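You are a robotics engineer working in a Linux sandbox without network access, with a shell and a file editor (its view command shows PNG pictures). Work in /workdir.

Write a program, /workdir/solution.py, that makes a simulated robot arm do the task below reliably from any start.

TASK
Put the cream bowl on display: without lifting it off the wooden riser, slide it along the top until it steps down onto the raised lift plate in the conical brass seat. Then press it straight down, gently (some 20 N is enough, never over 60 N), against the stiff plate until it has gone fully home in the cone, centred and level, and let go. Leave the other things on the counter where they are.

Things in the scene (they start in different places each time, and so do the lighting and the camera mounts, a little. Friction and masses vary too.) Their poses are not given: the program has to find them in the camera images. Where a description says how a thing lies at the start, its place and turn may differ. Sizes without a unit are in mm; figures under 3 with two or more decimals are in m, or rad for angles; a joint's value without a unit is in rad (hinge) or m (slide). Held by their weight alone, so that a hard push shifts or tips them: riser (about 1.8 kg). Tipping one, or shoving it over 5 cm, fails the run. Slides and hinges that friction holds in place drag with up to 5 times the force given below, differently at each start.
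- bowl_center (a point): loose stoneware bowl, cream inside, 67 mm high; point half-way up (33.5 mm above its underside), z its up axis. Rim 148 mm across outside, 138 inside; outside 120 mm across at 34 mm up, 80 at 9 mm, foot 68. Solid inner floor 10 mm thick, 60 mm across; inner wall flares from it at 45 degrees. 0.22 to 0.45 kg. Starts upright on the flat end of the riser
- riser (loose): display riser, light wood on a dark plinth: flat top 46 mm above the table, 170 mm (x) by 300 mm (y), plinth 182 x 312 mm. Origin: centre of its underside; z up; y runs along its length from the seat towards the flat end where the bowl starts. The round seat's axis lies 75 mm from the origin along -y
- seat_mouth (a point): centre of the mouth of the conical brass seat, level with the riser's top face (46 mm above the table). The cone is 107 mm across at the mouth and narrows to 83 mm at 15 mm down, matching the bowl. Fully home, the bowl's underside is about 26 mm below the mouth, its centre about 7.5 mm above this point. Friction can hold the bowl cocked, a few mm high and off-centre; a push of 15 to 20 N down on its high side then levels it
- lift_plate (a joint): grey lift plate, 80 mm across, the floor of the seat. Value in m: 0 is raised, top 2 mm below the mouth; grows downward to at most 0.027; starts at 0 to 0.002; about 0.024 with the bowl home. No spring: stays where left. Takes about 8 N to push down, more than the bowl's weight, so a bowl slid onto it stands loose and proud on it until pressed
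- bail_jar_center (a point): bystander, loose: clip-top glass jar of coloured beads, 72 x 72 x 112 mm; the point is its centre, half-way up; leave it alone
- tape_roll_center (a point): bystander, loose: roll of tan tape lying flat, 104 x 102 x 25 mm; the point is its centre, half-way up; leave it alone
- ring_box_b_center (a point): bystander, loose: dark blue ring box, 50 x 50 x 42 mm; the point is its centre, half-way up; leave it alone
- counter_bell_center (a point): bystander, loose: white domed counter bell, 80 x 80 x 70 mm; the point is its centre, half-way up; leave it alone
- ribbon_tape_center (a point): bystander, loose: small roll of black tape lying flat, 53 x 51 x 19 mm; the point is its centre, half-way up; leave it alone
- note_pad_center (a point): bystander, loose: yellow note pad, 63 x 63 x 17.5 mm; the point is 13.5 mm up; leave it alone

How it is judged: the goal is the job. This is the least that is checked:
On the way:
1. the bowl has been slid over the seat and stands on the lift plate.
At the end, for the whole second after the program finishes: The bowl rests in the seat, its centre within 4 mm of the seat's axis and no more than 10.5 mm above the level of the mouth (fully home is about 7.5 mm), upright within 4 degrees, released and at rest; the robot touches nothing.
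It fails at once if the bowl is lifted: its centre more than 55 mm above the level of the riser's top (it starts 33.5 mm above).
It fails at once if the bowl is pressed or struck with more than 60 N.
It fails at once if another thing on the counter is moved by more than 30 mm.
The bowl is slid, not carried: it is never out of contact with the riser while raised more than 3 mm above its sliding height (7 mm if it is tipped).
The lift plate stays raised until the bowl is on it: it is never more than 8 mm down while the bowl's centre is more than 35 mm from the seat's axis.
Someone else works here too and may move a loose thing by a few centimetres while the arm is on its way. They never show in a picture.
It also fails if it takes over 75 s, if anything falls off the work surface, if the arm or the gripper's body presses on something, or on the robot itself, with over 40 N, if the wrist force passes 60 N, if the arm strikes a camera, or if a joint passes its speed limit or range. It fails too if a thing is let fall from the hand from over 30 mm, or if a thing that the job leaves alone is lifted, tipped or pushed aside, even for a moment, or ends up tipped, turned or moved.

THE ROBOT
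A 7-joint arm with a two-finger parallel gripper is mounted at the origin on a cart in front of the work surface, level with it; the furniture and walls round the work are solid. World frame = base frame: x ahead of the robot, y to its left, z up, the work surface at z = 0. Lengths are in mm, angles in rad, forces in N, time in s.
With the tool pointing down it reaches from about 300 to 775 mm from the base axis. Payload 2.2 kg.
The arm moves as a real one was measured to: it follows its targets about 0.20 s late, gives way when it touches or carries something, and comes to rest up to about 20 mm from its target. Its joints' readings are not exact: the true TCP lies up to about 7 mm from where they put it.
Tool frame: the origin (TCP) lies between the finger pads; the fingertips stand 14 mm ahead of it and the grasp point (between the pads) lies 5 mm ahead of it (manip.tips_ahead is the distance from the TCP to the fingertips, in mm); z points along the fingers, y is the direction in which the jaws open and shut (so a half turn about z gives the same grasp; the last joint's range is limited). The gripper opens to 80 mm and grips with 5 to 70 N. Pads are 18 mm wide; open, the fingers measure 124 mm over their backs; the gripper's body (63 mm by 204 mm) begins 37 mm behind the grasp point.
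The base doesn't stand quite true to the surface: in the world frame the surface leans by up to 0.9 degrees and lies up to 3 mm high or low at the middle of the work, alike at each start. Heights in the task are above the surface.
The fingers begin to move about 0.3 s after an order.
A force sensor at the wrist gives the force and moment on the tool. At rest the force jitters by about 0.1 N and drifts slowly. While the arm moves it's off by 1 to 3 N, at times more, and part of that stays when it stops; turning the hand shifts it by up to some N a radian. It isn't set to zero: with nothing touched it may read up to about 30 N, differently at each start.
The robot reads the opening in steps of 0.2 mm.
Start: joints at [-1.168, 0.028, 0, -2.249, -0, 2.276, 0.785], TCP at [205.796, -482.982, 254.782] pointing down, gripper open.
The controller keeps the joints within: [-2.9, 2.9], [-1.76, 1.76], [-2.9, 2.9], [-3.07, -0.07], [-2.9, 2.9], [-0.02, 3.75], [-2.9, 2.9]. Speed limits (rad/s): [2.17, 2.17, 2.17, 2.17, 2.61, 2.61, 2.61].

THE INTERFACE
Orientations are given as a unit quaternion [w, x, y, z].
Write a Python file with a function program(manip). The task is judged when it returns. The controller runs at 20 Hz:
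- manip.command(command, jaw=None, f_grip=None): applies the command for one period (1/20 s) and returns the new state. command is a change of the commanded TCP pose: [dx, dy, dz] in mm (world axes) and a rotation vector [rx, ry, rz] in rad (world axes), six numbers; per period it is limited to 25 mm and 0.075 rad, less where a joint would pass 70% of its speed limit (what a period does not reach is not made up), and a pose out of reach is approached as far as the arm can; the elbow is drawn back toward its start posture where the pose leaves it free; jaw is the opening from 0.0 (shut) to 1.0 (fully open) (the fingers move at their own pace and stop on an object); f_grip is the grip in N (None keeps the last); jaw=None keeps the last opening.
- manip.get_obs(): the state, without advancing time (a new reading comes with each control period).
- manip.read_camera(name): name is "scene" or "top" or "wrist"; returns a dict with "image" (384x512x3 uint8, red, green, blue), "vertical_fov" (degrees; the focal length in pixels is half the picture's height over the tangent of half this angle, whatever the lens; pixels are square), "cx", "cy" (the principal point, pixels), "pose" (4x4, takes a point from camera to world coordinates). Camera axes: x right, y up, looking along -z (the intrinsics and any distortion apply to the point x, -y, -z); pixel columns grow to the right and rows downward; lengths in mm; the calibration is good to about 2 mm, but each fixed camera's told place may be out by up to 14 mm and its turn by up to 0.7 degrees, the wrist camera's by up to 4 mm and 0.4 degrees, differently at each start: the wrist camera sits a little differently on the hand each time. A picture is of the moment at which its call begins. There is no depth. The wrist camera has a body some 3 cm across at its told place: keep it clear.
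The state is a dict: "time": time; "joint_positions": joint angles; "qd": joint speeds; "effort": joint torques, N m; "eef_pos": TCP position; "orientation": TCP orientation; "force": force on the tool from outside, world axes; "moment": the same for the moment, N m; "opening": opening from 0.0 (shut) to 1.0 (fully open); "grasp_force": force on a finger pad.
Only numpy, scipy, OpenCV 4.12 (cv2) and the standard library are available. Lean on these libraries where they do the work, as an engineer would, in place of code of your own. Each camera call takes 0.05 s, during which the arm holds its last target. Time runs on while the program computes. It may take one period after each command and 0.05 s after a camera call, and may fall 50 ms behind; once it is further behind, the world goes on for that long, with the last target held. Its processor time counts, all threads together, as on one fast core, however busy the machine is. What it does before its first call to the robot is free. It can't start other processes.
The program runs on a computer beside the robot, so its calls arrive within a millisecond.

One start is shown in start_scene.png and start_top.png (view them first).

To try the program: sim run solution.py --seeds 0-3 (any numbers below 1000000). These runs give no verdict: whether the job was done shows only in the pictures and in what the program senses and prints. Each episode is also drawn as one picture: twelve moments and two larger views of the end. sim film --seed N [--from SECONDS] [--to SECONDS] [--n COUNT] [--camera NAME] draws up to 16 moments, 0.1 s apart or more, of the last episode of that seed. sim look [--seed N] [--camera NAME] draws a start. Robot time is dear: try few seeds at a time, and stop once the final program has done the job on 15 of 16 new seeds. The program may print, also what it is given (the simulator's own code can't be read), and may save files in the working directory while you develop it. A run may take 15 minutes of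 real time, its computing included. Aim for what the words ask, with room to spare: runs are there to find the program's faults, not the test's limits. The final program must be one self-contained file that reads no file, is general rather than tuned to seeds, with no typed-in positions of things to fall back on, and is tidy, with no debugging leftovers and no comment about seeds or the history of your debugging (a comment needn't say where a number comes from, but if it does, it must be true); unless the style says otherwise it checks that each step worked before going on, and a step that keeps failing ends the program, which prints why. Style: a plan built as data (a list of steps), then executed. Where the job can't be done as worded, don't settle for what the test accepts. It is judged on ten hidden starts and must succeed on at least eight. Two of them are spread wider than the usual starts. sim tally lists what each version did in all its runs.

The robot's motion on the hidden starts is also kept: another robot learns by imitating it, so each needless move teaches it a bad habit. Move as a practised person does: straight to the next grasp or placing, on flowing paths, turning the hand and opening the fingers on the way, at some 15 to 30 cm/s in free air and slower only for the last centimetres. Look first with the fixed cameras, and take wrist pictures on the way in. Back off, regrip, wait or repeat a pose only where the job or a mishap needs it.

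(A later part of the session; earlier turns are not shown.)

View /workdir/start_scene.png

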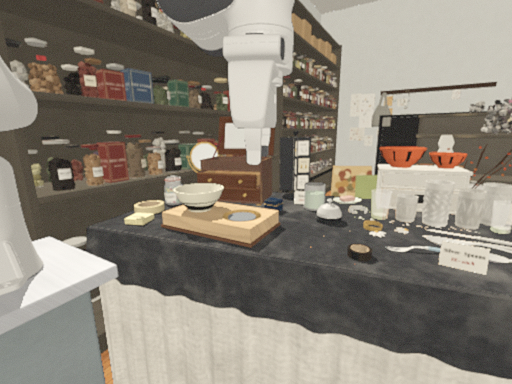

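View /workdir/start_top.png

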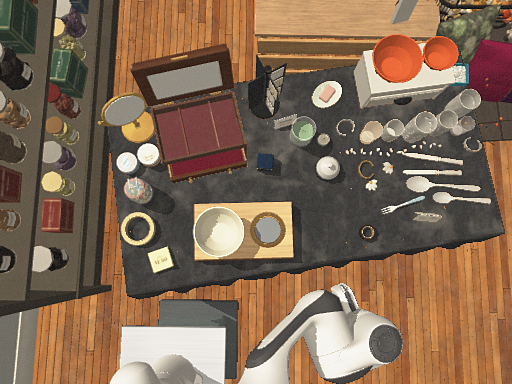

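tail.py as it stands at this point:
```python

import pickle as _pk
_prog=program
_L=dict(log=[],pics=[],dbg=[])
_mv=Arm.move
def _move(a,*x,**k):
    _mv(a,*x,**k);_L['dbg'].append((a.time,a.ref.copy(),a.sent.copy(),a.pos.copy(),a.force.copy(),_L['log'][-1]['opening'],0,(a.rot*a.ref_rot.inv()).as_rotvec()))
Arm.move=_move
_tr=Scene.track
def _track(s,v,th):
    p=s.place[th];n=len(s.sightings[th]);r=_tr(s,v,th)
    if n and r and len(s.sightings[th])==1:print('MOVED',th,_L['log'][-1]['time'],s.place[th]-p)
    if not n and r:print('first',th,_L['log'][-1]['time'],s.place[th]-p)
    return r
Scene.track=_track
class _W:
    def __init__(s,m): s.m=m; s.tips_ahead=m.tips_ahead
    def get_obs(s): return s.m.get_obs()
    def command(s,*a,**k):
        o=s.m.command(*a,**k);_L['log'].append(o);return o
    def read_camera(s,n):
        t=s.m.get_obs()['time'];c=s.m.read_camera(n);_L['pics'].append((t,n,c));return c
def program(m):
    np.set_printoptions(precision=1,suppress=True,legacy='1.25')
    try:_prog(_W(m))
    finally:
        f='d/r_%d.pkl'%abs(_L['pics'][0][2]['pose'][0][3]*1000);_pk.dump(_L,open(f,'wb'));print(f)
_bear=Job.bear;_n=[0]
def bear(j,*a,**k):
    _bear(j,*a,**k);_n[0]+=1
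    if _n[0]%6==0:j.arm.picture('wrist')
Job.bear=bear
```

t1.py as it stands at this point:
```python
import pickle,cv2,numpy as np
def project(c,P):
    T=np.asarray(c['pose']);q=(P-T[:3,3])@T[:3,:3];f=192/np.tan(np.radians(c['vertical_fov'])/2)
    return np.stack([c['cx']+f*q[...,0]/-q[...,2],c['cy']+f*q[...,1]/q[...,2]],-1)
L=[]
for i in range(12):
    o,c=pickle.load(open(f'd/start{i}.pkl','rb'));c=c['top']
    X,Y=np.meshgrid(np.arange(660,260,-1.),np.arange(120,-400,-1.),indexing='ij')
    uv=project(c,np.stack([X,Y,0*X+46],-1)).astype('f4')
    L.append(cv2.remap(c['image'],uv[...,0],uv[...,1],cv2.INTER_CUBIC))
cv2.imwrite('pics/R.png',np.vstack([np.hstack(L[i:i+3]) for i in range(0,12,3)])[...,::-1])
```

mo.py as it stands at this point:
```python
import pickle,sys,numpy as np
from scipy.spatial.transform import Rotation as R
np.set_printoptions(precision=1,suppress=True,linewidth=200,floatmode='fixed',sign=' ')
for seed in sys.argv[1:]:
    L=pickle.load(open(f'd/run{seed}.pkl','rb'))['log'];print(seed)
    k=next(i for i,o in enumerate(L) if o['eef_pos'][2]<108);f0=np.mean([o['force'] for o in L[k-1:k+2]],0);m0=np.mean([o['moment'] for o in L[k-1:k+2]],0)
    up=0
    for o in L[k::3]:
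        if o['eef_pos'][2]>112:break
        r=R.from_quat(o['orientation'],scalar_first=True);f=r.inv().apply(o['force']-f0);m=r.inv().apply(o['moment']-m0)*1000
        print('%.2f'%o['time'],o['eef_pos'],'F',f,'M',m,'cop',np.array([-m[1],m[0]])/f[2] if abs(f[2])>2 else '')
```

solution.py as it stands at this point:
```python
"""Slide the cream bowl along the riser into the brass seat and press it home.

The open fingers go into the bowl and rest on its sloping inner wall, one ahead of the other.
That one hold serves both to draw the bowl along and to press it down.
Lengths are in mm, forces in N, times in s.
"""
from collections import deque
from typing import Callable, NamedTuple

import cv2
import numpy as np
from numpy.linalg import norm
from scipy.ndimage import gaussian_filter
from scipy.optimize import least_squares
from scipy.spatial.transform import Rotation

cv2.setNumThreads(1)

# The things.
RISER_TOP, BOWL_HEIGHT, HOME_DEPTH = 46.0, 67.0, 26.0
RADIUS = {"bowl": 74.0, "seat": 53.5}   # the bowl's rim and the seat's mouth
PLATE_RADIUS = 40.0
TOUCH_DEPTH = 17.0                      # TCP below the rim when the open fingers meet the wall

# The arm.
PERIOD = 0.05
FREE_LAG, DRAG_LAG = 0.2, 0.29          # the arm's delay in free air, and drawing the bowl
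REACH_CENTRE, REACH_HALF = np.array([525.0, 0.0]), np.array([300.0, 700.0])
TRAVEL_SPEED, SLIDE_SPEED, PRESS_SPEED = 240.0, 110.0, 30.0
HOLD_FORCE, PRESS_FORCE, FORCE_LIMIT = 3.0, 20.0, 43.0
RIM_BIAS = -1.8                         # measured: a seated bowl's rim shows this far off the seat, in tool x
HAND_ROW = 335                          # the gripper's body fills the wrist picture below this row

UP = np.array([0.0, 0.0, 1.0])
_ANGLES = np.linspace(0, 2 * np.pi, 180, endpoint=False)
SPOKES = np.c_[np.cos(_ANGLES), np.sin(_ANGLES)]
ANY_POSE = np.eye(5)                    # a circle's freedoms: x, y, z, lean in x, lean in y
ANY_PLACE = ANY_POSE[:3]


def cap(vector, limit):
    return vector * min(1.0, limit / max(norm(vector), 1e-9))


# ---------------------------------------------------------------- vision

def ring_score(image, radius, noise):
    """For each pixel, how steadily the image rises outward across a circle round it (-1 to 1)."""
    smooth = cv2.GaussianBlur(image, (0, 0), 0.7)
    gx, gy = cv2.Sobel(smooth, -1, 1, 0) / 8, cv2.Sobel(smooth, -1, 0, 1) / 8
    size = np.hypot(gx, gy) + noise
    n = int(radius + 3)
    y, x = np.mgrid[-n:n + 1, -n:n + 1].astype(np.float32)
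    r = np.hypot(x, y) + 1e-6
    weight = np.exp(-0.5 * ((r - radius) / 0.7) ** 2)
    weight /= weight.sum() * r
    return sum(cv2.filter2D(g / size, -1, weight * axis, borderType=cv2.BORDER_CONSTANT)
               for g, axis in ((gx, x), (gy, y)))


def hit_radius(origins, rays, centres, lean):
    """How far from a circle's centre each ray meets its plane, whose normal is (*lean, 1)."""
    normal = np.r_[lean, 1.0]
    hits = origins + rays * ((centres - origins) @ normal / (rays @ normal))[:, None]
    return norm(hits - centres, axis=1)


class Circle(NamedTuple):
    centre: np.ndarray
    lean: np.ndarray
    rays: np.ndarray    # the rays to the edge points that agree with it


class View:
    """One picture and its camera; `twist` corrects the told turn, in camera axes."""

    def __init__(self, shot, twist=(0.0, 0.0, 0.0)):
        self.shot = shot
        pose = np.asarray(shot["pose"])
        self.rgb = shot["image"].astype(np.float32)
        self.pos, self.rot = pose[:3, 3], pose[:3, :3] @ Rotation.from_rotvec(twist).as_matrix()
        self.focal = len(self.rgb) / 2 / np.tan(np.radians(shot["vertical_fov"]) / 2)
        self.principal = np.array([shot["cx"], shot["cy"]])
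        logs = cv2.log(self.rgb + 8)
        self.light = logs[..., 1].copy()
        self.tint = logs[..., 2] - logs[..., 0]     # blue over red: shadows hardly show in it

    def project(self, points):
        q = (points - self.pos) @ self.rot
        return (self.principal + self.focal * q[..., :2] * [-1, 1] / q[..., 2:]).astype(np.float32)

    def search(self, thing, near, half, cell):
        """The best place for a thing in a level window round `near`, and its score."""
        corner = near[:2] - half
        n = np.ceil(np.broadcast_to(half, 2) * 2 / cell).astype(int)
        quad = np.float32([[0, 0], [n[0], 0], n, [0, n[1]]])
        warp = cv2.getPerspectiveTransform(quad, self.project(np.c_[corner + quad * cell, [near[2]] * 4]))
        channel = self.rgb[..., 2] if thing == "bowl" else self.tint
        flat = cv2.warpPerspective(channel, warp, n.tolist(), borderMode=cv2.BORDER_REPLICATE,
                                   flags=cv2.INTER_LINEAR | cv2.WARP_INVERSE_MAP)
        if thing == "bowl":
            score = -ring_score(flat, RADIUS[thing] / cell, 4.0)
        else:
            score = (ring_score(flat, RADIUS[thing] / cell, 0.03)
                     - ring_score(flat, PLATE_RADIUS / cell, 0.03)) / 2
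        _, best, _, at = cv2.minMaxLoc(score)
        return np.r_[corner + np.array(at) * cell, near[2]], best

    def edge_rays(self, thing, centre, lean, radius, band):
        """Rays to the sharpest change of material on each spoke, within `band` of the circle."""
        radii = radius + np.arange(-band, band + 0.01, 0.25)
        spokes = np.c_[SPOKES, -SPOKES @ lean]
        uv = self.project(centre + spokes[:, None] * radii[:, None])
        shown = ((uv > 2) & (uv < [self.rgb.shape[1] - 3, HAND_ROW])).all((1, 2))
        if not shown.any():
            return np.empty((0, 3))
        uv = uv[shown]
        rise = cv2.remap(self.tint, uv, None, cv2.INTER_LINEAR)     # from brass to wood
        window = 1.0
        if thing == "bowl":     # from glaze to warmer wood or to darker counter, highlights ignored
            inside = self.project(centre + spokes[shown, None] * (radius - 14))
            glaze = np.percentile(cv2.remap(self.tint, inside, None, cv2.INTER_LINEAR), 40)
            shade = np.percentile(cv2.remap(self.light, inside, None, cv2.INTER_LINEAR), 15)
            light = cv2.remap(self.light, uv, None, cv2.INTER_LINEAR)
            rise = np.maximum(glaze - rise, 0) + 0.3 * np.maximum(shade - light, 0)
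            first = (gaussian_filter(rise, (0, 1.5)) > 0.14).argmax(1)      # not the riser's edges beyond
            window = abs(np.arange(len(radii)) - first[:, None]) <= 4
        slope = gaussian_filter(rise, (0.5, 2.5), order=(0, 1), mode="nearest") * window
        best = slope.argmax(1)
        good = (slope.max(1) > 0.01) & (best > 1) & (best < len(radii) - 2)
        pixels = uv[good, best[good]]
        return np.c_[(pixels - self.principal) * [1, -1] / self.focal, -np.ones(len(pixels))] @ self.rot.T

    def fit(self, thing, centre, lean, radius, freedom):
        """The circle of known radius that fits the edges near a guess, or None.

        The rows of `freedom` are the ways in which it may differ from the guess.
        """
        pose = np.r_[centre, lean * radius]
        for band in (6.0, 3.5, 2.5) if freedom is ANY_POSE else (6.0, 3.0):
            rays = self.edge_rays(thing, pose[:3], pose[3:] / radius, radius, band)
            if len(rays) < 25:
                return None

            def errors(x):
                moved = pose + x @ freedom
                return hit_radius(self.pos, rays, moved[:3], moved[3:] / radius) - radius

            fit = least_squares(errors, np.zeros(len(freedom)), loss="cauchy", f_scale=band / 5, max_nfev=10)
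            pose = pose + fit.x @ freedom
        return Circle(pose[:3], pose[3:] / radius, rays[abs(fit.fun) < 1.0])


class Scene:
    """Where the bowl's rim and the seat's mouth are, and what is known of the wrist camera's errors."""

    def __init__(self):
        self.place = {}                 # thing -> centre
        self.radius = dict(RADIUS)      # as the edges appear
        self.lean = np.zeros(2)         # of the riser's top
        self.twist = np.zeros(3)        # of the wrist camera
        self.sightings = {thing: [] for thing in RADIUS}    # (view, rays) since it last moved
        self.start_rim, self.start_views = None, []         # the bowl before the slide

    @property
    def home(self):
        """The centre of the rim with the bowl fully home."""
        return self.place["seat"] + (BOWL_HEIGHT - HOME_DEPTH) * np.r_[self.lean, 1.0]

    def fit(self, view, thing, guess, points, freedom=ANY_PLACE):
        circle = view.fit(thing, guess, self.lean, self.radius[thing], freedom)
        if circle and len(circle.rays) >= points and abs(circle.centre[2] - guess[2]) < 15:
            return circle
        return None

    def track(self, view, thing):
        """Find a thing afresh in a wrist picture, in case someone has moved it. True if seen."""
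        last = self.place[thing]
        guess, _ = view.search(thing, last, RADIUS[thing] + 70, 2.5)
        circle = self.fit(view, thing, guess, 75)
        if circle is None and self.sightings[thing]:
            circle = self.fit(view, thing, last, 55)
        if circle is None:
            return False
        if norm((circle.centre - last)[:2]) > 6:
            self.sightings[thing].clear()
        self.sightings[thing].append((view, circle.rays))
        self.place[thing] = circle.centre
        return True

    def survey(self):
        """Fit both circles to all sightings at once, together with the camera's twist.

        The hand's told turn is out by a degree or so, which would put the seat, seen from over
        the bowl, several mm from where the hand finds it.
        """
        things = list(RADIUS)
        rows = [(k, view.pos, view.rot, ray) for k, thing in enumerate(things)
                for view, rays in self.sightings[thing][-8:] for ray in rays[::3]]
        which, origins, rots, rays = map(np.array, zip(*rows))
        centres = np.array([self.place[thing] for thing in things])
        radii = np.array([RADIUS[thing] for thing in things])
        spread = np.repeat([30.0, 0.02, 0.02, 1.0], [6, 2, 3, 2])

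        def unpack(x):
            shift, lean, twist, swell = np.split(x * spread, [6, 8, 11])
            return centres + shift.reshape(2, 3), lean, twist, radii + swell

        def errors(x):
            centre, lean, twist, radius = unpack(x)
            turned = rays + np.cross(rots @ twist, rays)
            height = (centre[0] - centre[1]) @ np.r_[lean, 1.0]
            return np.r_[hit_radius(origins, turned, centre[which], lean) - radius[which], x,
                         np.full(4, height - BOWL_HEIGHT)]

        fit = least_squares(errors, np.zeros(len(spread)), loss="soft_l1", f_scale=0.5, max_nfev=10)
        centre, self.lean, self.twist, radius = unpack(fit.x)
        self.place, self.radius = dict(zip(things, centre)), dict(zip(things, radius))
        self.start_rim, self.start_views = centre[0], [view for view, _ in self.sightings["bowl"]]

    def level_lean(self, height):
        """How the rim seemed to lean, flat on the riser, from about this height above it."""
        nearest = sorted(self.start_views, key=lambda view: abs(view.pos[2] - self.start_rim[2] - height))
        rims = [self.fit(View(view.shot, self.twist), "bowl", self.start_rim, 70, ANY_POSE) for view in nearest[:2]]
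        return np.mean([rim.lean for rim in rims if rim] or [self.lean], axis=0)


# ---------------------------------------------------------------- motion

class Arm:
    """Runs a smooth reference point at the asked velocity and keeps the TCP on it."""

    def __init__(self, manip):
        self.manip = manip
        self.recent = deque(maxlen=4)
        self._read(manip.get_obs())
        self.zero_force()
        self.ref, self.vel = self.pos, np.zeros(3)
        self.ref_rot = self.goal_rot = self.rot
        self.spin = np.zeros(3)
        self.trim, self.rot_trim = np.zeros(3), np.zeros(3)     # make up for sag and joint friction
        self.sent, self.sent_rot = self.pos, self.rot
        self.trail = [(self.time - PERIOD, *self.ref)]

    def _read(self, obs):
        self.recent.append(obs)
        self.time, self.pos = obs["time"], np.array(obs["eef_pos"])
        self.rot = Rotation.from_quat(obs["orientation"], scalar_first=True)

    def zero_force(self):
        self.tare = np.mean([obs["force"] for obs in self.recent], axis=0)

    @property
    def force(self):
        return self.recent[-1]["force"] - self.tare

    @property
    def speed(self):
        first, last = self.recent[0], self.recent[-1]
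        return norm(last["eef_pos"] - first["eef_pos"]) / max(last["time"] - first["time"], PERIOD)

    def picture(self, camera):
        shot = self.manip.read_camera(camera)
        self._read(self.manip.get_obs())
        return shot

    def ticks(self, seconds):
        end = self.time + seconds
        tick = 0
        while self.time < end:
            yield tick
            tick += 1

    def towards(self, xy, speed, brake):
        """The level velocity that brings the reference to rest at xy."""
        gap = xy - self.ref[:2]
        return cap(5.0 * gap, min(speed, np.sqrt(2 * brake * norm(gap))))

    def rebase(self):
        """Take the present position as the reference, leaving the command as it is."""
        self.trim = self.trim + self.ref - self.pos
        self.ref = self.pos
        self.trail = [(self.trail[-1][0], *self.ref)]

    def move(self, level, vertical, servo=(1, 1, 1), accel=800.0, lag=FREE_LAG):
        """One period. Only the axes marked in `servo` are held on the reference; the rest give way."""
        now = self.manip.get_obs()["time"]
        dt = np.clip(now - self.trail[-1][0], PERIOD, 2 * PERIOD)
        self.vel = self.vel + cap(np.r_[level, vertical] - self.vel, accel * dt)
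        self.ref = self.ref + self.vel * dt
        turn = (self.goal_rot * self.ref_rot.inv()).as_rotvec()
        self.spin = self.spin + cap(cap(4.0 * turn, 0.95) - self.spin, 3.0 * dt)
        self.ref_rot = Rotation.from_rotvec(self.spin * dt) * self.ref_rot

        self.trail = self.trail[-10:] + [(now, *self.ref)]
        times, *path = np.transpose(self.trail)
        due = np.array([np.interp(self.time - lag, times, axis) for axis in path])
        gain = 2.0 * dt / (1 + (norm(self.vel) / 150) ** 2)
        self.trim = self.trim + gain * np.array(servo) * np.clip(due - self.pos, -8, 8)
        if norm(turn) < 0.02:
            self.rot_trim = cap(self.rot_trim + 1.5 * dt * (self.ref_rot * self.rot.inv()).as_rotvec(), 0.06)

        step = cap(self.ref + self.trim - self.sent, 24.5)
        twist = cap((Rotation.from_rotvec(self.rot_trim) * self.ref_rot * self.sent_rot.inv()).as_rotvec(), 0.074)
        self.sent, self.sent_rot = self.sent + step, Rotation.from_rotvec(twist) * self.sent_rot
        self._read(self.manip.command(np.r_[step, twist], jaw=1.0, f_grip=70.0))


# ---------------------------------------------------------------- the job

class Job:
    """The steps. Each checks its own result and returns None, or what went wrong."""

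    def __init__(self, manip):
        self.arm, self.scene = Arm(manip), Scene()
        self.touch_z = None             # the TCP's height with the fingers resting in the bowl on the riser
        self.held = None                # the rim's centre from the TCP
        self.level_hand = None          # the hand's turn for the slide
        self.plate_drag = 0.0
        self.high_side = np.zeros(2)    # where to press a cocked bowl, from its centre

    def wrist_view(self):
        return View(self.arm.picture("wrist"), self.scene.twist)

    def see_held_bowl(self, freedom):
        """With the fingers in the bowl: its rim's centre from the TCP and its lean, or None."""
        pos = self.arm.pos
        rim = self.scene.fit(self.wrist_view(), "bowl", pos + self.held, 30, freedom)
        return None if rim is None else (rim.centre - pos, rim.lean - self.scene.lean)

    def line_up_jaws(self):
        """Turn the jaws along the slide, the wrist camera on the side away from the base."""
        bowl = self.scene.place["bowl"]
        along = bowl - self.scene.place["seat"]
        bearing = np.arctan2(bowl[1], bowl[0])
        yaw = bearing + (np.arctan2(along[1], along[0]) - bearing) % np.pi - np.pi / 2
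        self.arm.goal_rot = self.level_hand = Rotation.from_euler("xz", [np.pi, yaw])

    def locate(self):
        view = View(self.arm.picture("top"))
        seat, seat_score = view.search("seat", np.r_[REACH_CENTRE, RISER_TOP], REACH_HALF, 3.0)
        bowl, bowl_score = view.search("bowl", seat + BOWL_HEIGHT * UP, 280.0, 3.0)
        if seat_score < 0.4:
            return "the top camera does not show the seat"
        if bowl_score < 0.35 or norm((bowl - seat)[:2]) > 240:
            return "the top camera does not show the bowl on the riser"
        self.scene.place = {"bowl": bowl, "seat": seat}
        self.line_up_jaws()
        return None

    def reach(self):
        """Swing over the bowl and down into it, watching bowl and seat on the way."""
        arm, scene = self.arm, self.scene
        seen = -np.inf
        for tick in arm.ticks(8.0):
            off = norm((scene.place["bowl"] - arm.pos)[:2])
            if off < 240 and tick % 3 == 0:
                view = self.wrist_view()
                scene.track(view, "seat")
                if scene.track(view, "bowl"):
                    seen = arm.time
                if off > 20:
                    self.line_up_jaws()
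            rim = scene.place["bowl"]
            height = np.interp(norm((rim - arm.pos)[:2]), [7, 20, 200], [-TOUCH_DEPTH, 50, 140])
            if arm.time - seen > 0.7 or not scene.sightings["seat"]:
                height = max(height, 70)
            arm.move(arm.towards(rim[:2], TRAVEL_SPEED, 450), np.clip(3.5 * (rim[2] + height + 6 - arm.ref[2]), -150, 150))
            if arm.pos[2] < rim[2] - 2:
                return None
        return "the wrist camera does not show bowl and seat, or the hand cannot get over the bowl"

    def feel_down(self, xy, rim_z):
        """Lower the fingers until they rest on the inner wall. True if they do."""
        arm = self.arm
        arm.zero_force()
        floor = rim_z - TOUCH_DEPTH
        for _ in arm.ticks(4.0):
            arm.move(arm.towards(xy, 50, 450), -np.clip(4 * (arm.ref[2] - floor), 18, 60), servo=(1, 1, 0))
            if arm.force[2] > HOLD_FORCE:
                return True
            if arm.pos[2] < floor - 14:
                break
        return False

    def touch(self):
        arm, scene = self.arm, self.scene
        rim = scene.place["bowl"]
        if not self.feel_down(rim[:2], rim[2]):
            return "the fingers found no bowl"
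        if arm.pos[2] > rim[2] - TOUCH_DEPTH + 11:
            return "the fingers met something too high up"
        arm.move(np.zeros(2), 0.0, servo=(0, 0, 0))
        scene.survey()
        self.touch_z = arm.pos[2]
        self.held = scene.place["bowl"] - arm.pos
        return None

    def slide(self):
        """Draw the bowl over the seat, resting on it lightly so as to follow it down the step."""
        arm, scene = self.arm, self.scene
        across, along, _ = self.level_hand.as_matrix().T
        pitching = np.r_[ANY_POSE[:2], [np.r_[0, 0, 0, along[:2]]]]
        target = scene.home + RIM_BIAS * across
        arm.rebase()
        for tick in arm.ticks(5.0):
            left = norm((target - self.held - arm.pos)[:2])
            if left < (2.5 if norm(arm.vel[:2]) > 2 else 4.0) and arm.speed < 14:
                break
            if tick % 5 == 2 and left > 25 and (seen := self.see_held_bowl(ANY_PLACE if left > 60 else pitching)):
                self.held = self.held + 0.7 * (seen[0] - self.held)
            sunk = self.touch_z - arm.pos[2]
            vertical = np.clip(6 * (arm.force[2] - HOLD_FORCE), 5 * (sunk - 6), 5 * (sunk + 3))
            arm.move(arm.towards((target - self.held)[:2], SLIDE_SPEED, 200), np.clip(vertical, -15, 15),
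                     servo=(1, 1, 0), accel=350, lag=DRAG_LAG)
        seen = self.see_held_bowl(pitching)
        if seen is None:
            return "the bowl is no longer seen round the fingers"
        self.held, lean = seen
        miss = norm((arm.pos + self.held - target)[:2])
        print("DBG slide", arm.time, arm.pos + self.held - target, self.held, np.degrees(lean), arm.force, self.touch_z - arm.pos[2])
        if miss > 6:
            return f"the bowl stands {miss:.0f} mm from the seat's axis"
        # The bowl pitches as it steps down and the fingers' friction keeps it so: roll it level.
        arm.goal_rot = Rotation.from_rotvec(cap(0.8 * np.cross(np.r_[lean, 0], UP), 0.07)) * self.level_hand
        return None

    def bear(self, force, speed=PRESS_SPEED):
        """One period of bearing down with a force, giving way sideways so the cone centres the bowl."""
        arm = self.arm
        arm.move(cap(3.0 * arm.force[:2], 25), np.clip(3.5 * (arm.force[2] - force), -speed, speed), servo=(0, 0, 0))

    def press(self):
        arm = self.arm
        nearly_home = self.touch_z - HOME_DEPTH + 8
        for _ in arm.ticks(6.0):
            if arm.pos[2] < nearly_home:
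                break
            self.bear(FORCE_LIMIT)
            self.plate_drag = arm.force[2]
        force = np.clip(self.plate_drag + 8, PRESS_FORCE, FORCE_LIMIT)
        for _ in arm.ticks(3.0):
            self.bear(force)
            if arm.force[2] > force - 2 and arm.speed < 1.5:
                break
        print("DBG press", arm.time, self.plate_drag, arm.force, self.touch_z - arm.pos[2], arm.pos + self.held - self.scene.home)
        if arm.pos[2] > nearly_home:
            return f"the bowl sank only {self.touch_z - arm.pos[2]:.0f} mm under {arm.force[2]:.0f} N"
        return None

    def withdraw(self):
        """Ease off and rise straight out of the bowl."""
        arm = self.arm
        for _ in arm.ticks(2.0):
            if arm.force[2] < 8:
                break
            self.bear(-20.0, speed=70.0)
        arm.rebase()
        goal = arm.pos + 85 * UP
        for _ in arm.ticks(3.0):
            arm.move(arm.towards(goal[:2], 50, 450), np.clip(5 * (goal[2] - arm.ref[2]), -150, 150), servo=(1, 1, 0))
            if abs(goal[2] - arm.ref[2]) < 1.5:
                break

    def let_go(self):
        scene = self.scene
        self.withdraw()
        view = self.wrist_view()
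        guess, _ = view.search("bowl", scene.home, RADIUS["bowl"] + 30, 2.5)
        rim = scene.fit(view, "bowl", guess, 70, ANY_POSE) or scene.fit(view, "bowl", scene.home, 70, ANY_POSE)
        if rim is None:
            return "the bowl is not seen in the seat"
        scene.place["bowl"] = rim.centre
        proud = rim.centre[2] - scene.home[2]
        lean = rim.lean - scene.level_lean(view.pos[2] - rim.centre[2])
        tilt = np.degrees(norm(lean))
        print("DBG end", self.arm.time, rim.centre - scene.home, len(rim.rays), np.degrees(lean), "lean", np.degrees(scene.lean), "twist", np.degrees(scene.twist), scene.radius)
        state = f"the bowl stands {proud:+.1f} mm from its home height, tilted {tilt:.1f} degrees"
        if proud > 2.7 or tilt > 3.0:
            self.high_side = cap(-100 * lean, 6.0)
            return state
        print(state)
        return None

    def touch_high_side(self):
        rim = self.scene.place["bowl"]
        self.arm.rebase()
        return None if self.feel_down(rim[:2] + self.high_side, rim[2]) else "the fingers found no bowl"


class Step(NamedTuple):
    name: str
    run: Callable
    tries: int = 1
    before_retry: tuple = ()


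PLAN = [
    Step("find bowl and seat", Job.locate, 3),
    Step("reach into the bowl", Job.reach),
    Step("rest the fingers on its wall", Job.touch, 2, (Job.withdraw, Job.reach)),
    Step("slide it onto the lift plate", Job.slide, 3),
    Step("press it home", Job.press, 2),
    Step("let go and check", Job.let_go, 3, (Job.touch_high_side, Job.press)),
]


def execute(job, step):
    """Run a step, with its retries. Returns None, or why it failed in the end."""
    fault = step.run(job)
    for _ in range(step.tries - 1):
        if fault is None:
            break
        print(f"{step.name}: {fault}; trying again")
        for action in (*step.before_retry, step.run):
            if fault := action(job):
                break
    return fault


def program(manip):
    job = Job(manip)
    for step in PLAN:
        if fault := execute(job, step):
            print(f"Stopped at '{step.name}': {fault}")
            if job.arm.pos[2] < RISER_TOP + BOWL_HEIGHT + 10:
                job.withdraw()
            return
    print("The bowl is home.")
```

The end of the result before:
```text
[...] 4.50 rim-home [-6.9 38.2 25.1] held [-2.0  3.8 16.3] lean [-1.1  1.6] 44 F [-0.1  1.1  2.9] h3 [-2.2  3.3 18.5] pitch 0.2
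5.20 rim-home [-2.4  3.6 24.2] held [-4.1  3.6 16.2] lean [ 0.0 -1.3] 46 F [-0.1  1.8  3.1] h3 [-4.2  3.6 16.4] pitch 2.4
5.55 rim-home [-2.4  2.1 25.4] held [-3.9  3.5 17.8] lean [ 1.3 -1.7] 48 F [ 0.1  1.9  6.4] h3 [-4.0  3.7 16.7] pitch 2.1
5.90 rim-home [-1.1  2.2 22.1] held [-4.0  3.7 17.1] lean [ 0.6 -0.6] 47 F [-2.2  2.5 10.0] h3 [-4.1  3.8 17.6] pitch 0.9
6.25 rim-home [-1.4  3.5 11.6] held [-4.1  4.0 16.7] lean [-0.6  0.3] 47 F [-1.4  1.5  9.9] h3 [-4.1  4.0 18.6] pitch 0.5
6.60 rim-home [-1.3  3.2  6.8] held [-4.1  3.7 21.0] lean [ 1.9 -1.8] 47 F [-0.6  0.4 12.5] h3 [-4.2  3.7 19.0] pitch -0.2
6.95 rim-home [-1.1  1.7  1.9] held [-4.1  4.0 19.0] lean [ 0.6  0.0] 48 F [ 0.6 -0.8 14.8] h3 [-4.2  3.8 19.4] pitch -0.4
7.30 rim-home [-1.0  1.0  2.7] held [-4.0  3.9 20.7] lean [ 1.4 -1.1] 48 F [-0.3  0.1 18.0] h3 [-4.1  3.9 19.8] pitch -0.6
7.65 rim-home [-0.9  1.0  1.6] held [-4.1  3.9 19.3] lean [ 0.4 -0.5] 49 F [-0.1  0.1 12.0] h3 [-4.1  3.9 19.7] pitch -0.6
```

```bash
cd /workdir; python3 - <<'E'
s=open('solution.py').read()
def rep(a,b):
    global s
    assert s.count(a)==1,a
    s=s.replace(a,b)
def between(a,b,new):
    global s
    i=s.index(a);j=s.index(b,i);s=s[:i]+new+s[j:]
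between("FREE_LAG, DRAG_LAG =","REACH_CENTRE","""FREE_LAG, DRAG_LAG = (0.2, 0.2), (0.25, 0.29)   # the arm's delay round and away from its base
""")
rep("RIM_BIAS = -1.8 ","RIM_BIAS = -1.2 ")
rep("20.0, 43.0","20.0, 41.0")
rep("""        due = np.array([np.interp(self.time - lag, times, axis) for axis in path])
""","""        due, due_outward = np.transpose([np.interp(self.time - np.array(lag), times, axis) for axis in path])
        outward = np.r_[self.pos[:2], 0.0] / norm(self.pos[:2])
        due = due + outward * ((due_outward - due) @ outward)
""")
between("class Scene:","# ---------------------------------------------------------------- motion",'''class Stay(NamedTuple):
    """The wrist camera's sightings of a thing while it stayed in one place."""
    thing: str
    sightings: list     # of (View, Circle)


class Scene:
    """Where the bowl's rim and the seat's mouth are, and what is known of the wrist camera's errors."""

    def __init__(self):
        self.place = {}                 # thing -> centre
        self.stays = []
        self.radius = dict(RADIUS)      # as the edges appear
        self.lean = np.zeros(2)         # of the riser's top
        self.twist = np.zeros(3)        # of the wrist camera

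    @property
    def home(self):
        """The centre of the rim with the bowl fully home."""
        return self.place["seat"] + (BOWL_HEIGHT - HOME_DEPTH) * np.r_[self.lean, 1.0]

    def latest(self, thing):
        """The number of the thing's present stay, or None if the wrist camera has not seen it."""
        return max((k for k, stay in enumerate(self.stays) if stay.thing == thing), default=None)

    def fit(self, view, thing, guess, points, freedom=ANY_PLACE):
        circle = view.fit(thing, guess, self.lean, self.radius[thing], freedom)
        if circle and len(circle.rays) >= points and abs(circle.centre[2] - guess[2]) < 15:
            return circle
        return None

    def track(self, view, thing):
        """Find a thing afresh, in case someone has moved it. Returns "moved", "same" or None."""
        last, known = self.place[thing], self.latest(thing) is not None
        guess, _ = view.search(thing, last, RADIUS[thing] + 70, 2.5)
        circle = self.fit(view, thing, guess, 75)
        if circle is None and known:
            circle = self.fit(view, thing, last, 45)
            if circle and norm(circle.centre - last) > 5:
                circle = None
        if circle is None:
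            return None
        moved = not known or norm((circle.centre - last)[:2]) > 6
        if moved:
            self.stays.append(Stay(thing, []))
        self.stays[self.latest(thing)].sightings.append((view, circle))
        self.place[thing] = circle.centre
        return "moved" if moved else "same"

    def survey(self):
        """Fit the circles to all sightings at once, together with the camera's twist.

        The hand's told turn is out by a degree or so, which would put the seat, seen from over
        the bowl, several mm from where the hand finds it.
        """
        things = list(RADIUS)
        rows = [(k, things.index(stay.thing), view.pos, view.rot, ray) for k, stay in enumerate(self.stays)
                for view, circle in stay.sightings[-8:] for ray in circle.rays[::3]]
        stay_of, thing_of, origins, rots, rays = map(np.array, zip(*rows))
        centres = np.array([stay.sightings[-1][1].centre for stay in self.stays])
        bowl, seat = self.latest("bowl"), self.latest("seat")
        spread = np.repeat([0.02, 0.02, 1.0, 30.0], [2, 3, 2, centres.size])

        def unpack(x):
            lean, twist, swell, shift = np.split(x * spread, [2, 5, 7])
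            return lean, twist, swell + list(RADIUS.values()), centres + shift.reshape(-1, 3)

        def errors(x):
            lean, twist, radius, centre = unpack(x)
            turned = rays + np.cross(rots @ twist, rays)
            height = (centre[bowl] - centre[seat]) @ np.r_[lean, 1.0]
            return np.r_[hit_radius(origins, turned, centre[stay_of], lean) - radius[thing_of],
                         np.full(4, height - BOWL_HEIGHT), x]

        fit = least_squares(errors, np.zeros(len(spread)), loss="soft_l1", f_scale=0.5, max_nfev=10)
        self.lean, self.twist, radius, centre = unpack(fit.x)
        self.radius = dict(zip(things, radius))
        self.place = {"bowl": centre[bowl], "seat": centre[seat]}

    def level_lean(self, height):
        """How the rim seemed to lean when flat on the riser, from about this height above it."""
        nearest = sorted(self.stays[self.latest("bowl")].sightings,
                         key=lambda seen: abs(seen[0].pos[2] - seen[1].centre[2] - height))
        rims = [self.fit(View(view.shot, self.twist), "bowl", circle.centre, 70, ANY_POSE)
                for view, circle in nearest[:2]]
        return np.mean([rim.lean for rim in rims if rim] or [self.lean], axis=0)


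''')
between("    def reach(self)","    def feel_down",'''    def reach(self):
        """Swing over the bowl and down into it, watching bowl and seat on the way."""
        arm, scene = self.arm, self.scene
        bowl_seen_at, seat_known = -np.inf, False
        for tick in arm.ticks(8.0):
            off = norm((scene.place["bowl"] - arm.pos)[:2])
            if off < 240 and tick % 3 == 0:
                view = View(arm.picture("wrist"))
                if bowl := scene.track(view, "bowl"):
                    bowl_seen_at = arm.time
                seat_known = bool(scene.track(view, "seat")) or (seat_known and bowl != "moved")
                if off > 20:
                    self.line_up_jaws()
            # The hand comes down a funnel, and enters the bowl only on fresh sightings.
            rim = scene.place["bowl"]
            height = np.interp(norm((rim - arm.pos)[:2]), [7, 20, 200], [6 - TOUCH_DEPTH, 56, 146])
            if arm.time - bowl_seen_at > 0.5 or not seat_known:
                height = max(height, 80)
            arm.move(arm.towards(rim[:2], TRAVEL_SPEED, 450),
                     np.clip(3.5 * (rim[2] + height - arm.ref[2]), -150, 150))
            if arm.force[2] > 12:
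                return "the hand met something on the way down"
            if arm.pos[2] < rim[2] - 2:
                return None
        if seat_known and arm.time - bowl_seen_at < 0.5:
            return "the hand cannot get over the bowl"
        return "the wrist camera does not show both bowl and seat"

''')
between("    def press(self)","    def withdraw",'''    def press(self):
        """Drive the plate down, then bear on the bowl until it stops: harder only if it stops short."""
        arm = self.arm
        for _ in arm.ticks(6.0):
            if self.sunk > HOME_DEPTH - 10:
                break
            self.bear(FORCE_LIMIT)
            self.plate_drag = arm.force[2]
        force = np.clip(self.plate_drag + 8, PRESS_FORCE, FORCE_LIMIT)
        for force in (force, min(force + 12, FORCE_LIMIT)):
            for _ in arm.ticks(3.0):
                self.bear(force)
                if arm.force[2] > force - 2 and arm.speed < 1.5:
                    break
            if self.sunk > HOME_DEPTH - 1:
                break
        print("DBG press", arm.time, self.plate_drag, arm.force, self.sunk, arm.pos + self.held - self.scene.home)
        if self.sunk < HOME_DEPTH - 6:
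            return f"the bowl sank only {self.sunk:.0f} mm under {arm.force[2]:.0f} N"
        return None

''')
rep("    def wrist_view(self):",'''    @property
    def sunk(self):
        """How far the hand is below its sliding height."""
        return self.touch_z - self.arm.pos[2]

    def wrist_view(self):''')
rep("""            sunk = self.touch_z - arm.pos[2]
""","")
rep("5 * (sunk - 6), 5 * (sunk + 3)","5 * (self.sunk - 6), 5 * (self.sunk + 3)")
rep("""            if arm.force[2] < 8:
                break
            self.bear(-20.0, speed=70.0)""","""            if arm.force[2] < 10:
                break
            self.bear(-20.0, speed=100.0)""")
rep("proud > 2.7 or","proud > (4.0 if pressed_home else 2.5) or")
rep("""        scene = self.scene
        self.withdraw()
""","""        \"\"\"Leave the bowl and look at it. The hand's depth is the finer measure of its height.\"\"\"
        scene = self.scene
        pressed_home = self.sunk > HOME_DEPTH - 1
        self.withdraw()
""")
rep('Step("reach into the bowl", Job.reach),','Step("reach into the bowl", Job.reach, 2, (Job.withdraw,)),')
open('solution.py','w').write(s)
s=open('tail.py').read()
s=s[:s.index("_bear=Job")]
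i=s.index("def _track");j=s.index("Scene.track=_track")
s=s[:i]+'''def _track(s,v,th):
    p=s.place[th];n=s.latest(th);r=_tr(s,v,th)
    if r=='moved':print('first' if n is None else 'MOVED',th,_L['log'][-1]['time'],s.place[th]-p)
    return r
'''+s[j:]
open('tail.py','w').write(s)
E
cat > off.py <<'E'
import pickle,numpy as np,time
from solution import *
np.set_printoptions(precision=1,suppress=True,linewidth=200)
rng=np.random.default_rng(0)
for i in range(12):
    c=pickle.load(open(f'd/start{i}.pkl','rb'))[1]['top'];o=[]
    for g in (1,.5,1.35):
        v=View(dict(c,image=np.clip(c['image']*float(g),0,255).astype('u1')));s,a=v.search('seat',np.r_[REACH_CENTRE,46],REACH_HALF,3.);b,bb=v.search('bowl',s+67*UP,280.,3.);o.append((s[:2],round(a,2),b[:2],round(bb,2)))
    print(i,str(o).replace('array',''))
for seed in range(9):
    L=pickle.load(open(f'd/run{seed}.pkl','rb'));D=L['dbg'];ts=np.array([d[0] for d in D]);Z=np.array([d[3] for d in D]);tin=ts[np.argmax(Z[:,2]<108)]
    top=View(L['pics'][0][2]);seat,_=top.search("seat",np.r_[REACH_CENTRE,46],REACH_HALF,3.);bowl,_=top.search("bowl",seat+67*UP,280.,3.)
    V=[View(c) for t,n,c in L['pics'][1:] if t<tin];S=Scene();S.place=dict(bowl=bowl,seat=seat)
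    for v in V:S.track(v,'bowl');S.track(v,'seat')
    T=dict(S.place)
    for th in T:
        row=[]
        for v in V:
            ok=bad=0
            for k in range(8):
                a=k*np.pi/4;S2=Scene();S2.stays=[Stay(th,[])];S2.place={th:T[th]+[55*np.cos(a),55*np.sin(a),0]}
                if S2.track(v,th):
                    e=norm((S2.place[th]-T[th])[:2]);ok+=e<11;bad+=e>=11
            row.append('%d:%d%s'%(v.pos[2]-78,ok,'!%d'%bad if bad else ''))
        print(seed,th,*row)
E
python3 off.py
```

```text
0 [(([ 468., -268.]), 0.79, ([ 494., -110.]), 0.74), (([ 468., -268.]), 0.77, ([ 494., -110.]), 0.66), (([ 468., -268.]), 0.84, ([ 494., -107.]), 0.81)]
1 [(([ 549., -364.]), 0.74, ([ 518., -245.]), 0.73), (([ 549., -364.]), 0.72, ([ 518., -245.]), 0.64), (([ 549., -364.]), 0.78, ([ 518., -245.]), 0.73)]
2 [(([ 528., -394.]), 0.81, ([ 533., -263.]), 0.58), (([ 528., -394.]), 0.79, ([ 533., -263.]), 0.51), (([ 528., -394.]), 0.85, ([ 533., -260.]), 0.59)]
3 [(([ 534., -442.]), 0.71, ([ 509., -323.]), 0.51), (([ 534., -442.]), 0.69, ([ 509., -323.]), 0.43), (([ 534., -442.]), 0.74, ([ 509., -323.]), 0.43)]
4 [(([ 468., -400.]), 0.84, ([ 485., -260.]), 0.68), (([ 468., -400.]), 0.82, ([ 485., -260.]), 0.59), (([ 468., -400.]), 0.87, ([ 485., -257.]), 0.6)]
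5 [(([ 501., -373.]), 0.84, ([ 491., -233.]), 0.68), (([ 501., -373.]), 0.83, ([ 491., -233.]), 0.59), (([ 501., -373.]), 0.88, ([ 491., -233.]), 0.6)]
6 [(([ 474., -379.]), 0.78, ([ 458., -251.]), 0.6), (([ 474., -379.]), 0.76, ([ 458., -251.]), 0.53), (([ 474., -379.]), 0.83, ([ 458., -251.]), 0.55)]
7 [(([ 510., -409.]), 0.8, ([ 506., -251.]), 0.72), (([ 510., -409.]), 0.78, ([ 506., -251.]), 0.63), (([ 510., -409.]), 0.85, ([ 506., -251.]), 0.7)]
8 [(([ 492., -244.]), 0.73, ([ 473., -137.]), 0.62), (([ 492., -244.]), 0.72, ([ 473., -137.]), 0.54), (([ 492., -244.]), 0.75, ([ 473., -137.]), 0.55)]
9 [(([ 486., -235.]), 0.8, ([ 458., -104.]), 0.65), (([ 486., -235.]), 0.78, ([ 458., -104.]), 0.58), (([ 486., -235.]), 0.85, ([ 458., -101.]), 0.65)]
10 [(([ 486., -337.]), 0.79, ([ 494., -206.]), 0.72), (([ 486., -337.]), 0.78, ([ 494., -206.]), 0.63), (([ 486., -340.]), 0.85, ([ 494., -206.]), 0.73)]
11 [(([ 459., -391.]), 0.82, ([ 464., -227.]), 0.73), (([ 459., -391.]), 0.8, ([ 464., -227.]), 0.64), (([ 459., -391.]), 0.85, ([ 464., -227.]), 0.74)]
0 bowl 257:0 257:8 256:8 244:8 223:8 199:8 172:8 142:0 117:0
0 seat 257:8 257:8 256:8 244:8 223:8 199:8 172:8 142:8 117:8
1 bowl 255:0 256:0 258:8 254:8 239:8 214:8 189:8 163:8 134:8
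1 seat 255:0 256:0 258:0 254:1 239:8 214:8 189:8 163:8 134:8
2 bowl 254:0 256:8 260:8 248:8 226:8 201:8 179:8 151:8 122:0
2 seat 254:8 256:8 260:8 248:8 226:8 201:8 179:8 151:8 122:2
3 bowl 254:0 260:8 260:8 251:8 232:8 208:8 183:8 154:8 125:0
3 seat 254:0 260:0 260:8 251:8 232:8 208:8 183:8 154:8 125:8
4 bowl 253:0 256:8 256:8 251:8 234:8 211:8 188:8 162:8 132:8 109:0
4 seat 253:0!8 256:8 256:8 251:8 234:8 211:8 188:8 162:8 132:8 109:0
5 bowl 255:0 256:8 256:8 249:8 232:8 207:8 181:8 152:8 123:0
5 seat 255:3!5 256:8 256:8 249:8 232:8 207:8 181:8 152:8 123:8
6 bowl 253:0 256:8 255:8 250:8 234:8 209:8 184:8 156:8 129:8
6 seat 253:8 256:8 255:8 250:8 234:8 209:8 184:8 156:8 129:0
7 bowl 255:0 256:8 256:8 249:8 230:8 205:8 182:8 154:8 125:0
7 seat 255:8 256:8 256:8 249:8 230:8 205:8 182:8 154:8 125:8
8 bowl 257:0 257:0 256:8 246:8 225:8 203:8 179:8 149:8 121:0
8 seat 257:8 257:8 256:8 246:8 225:8 203:8 179:8 149:0 121:1
```

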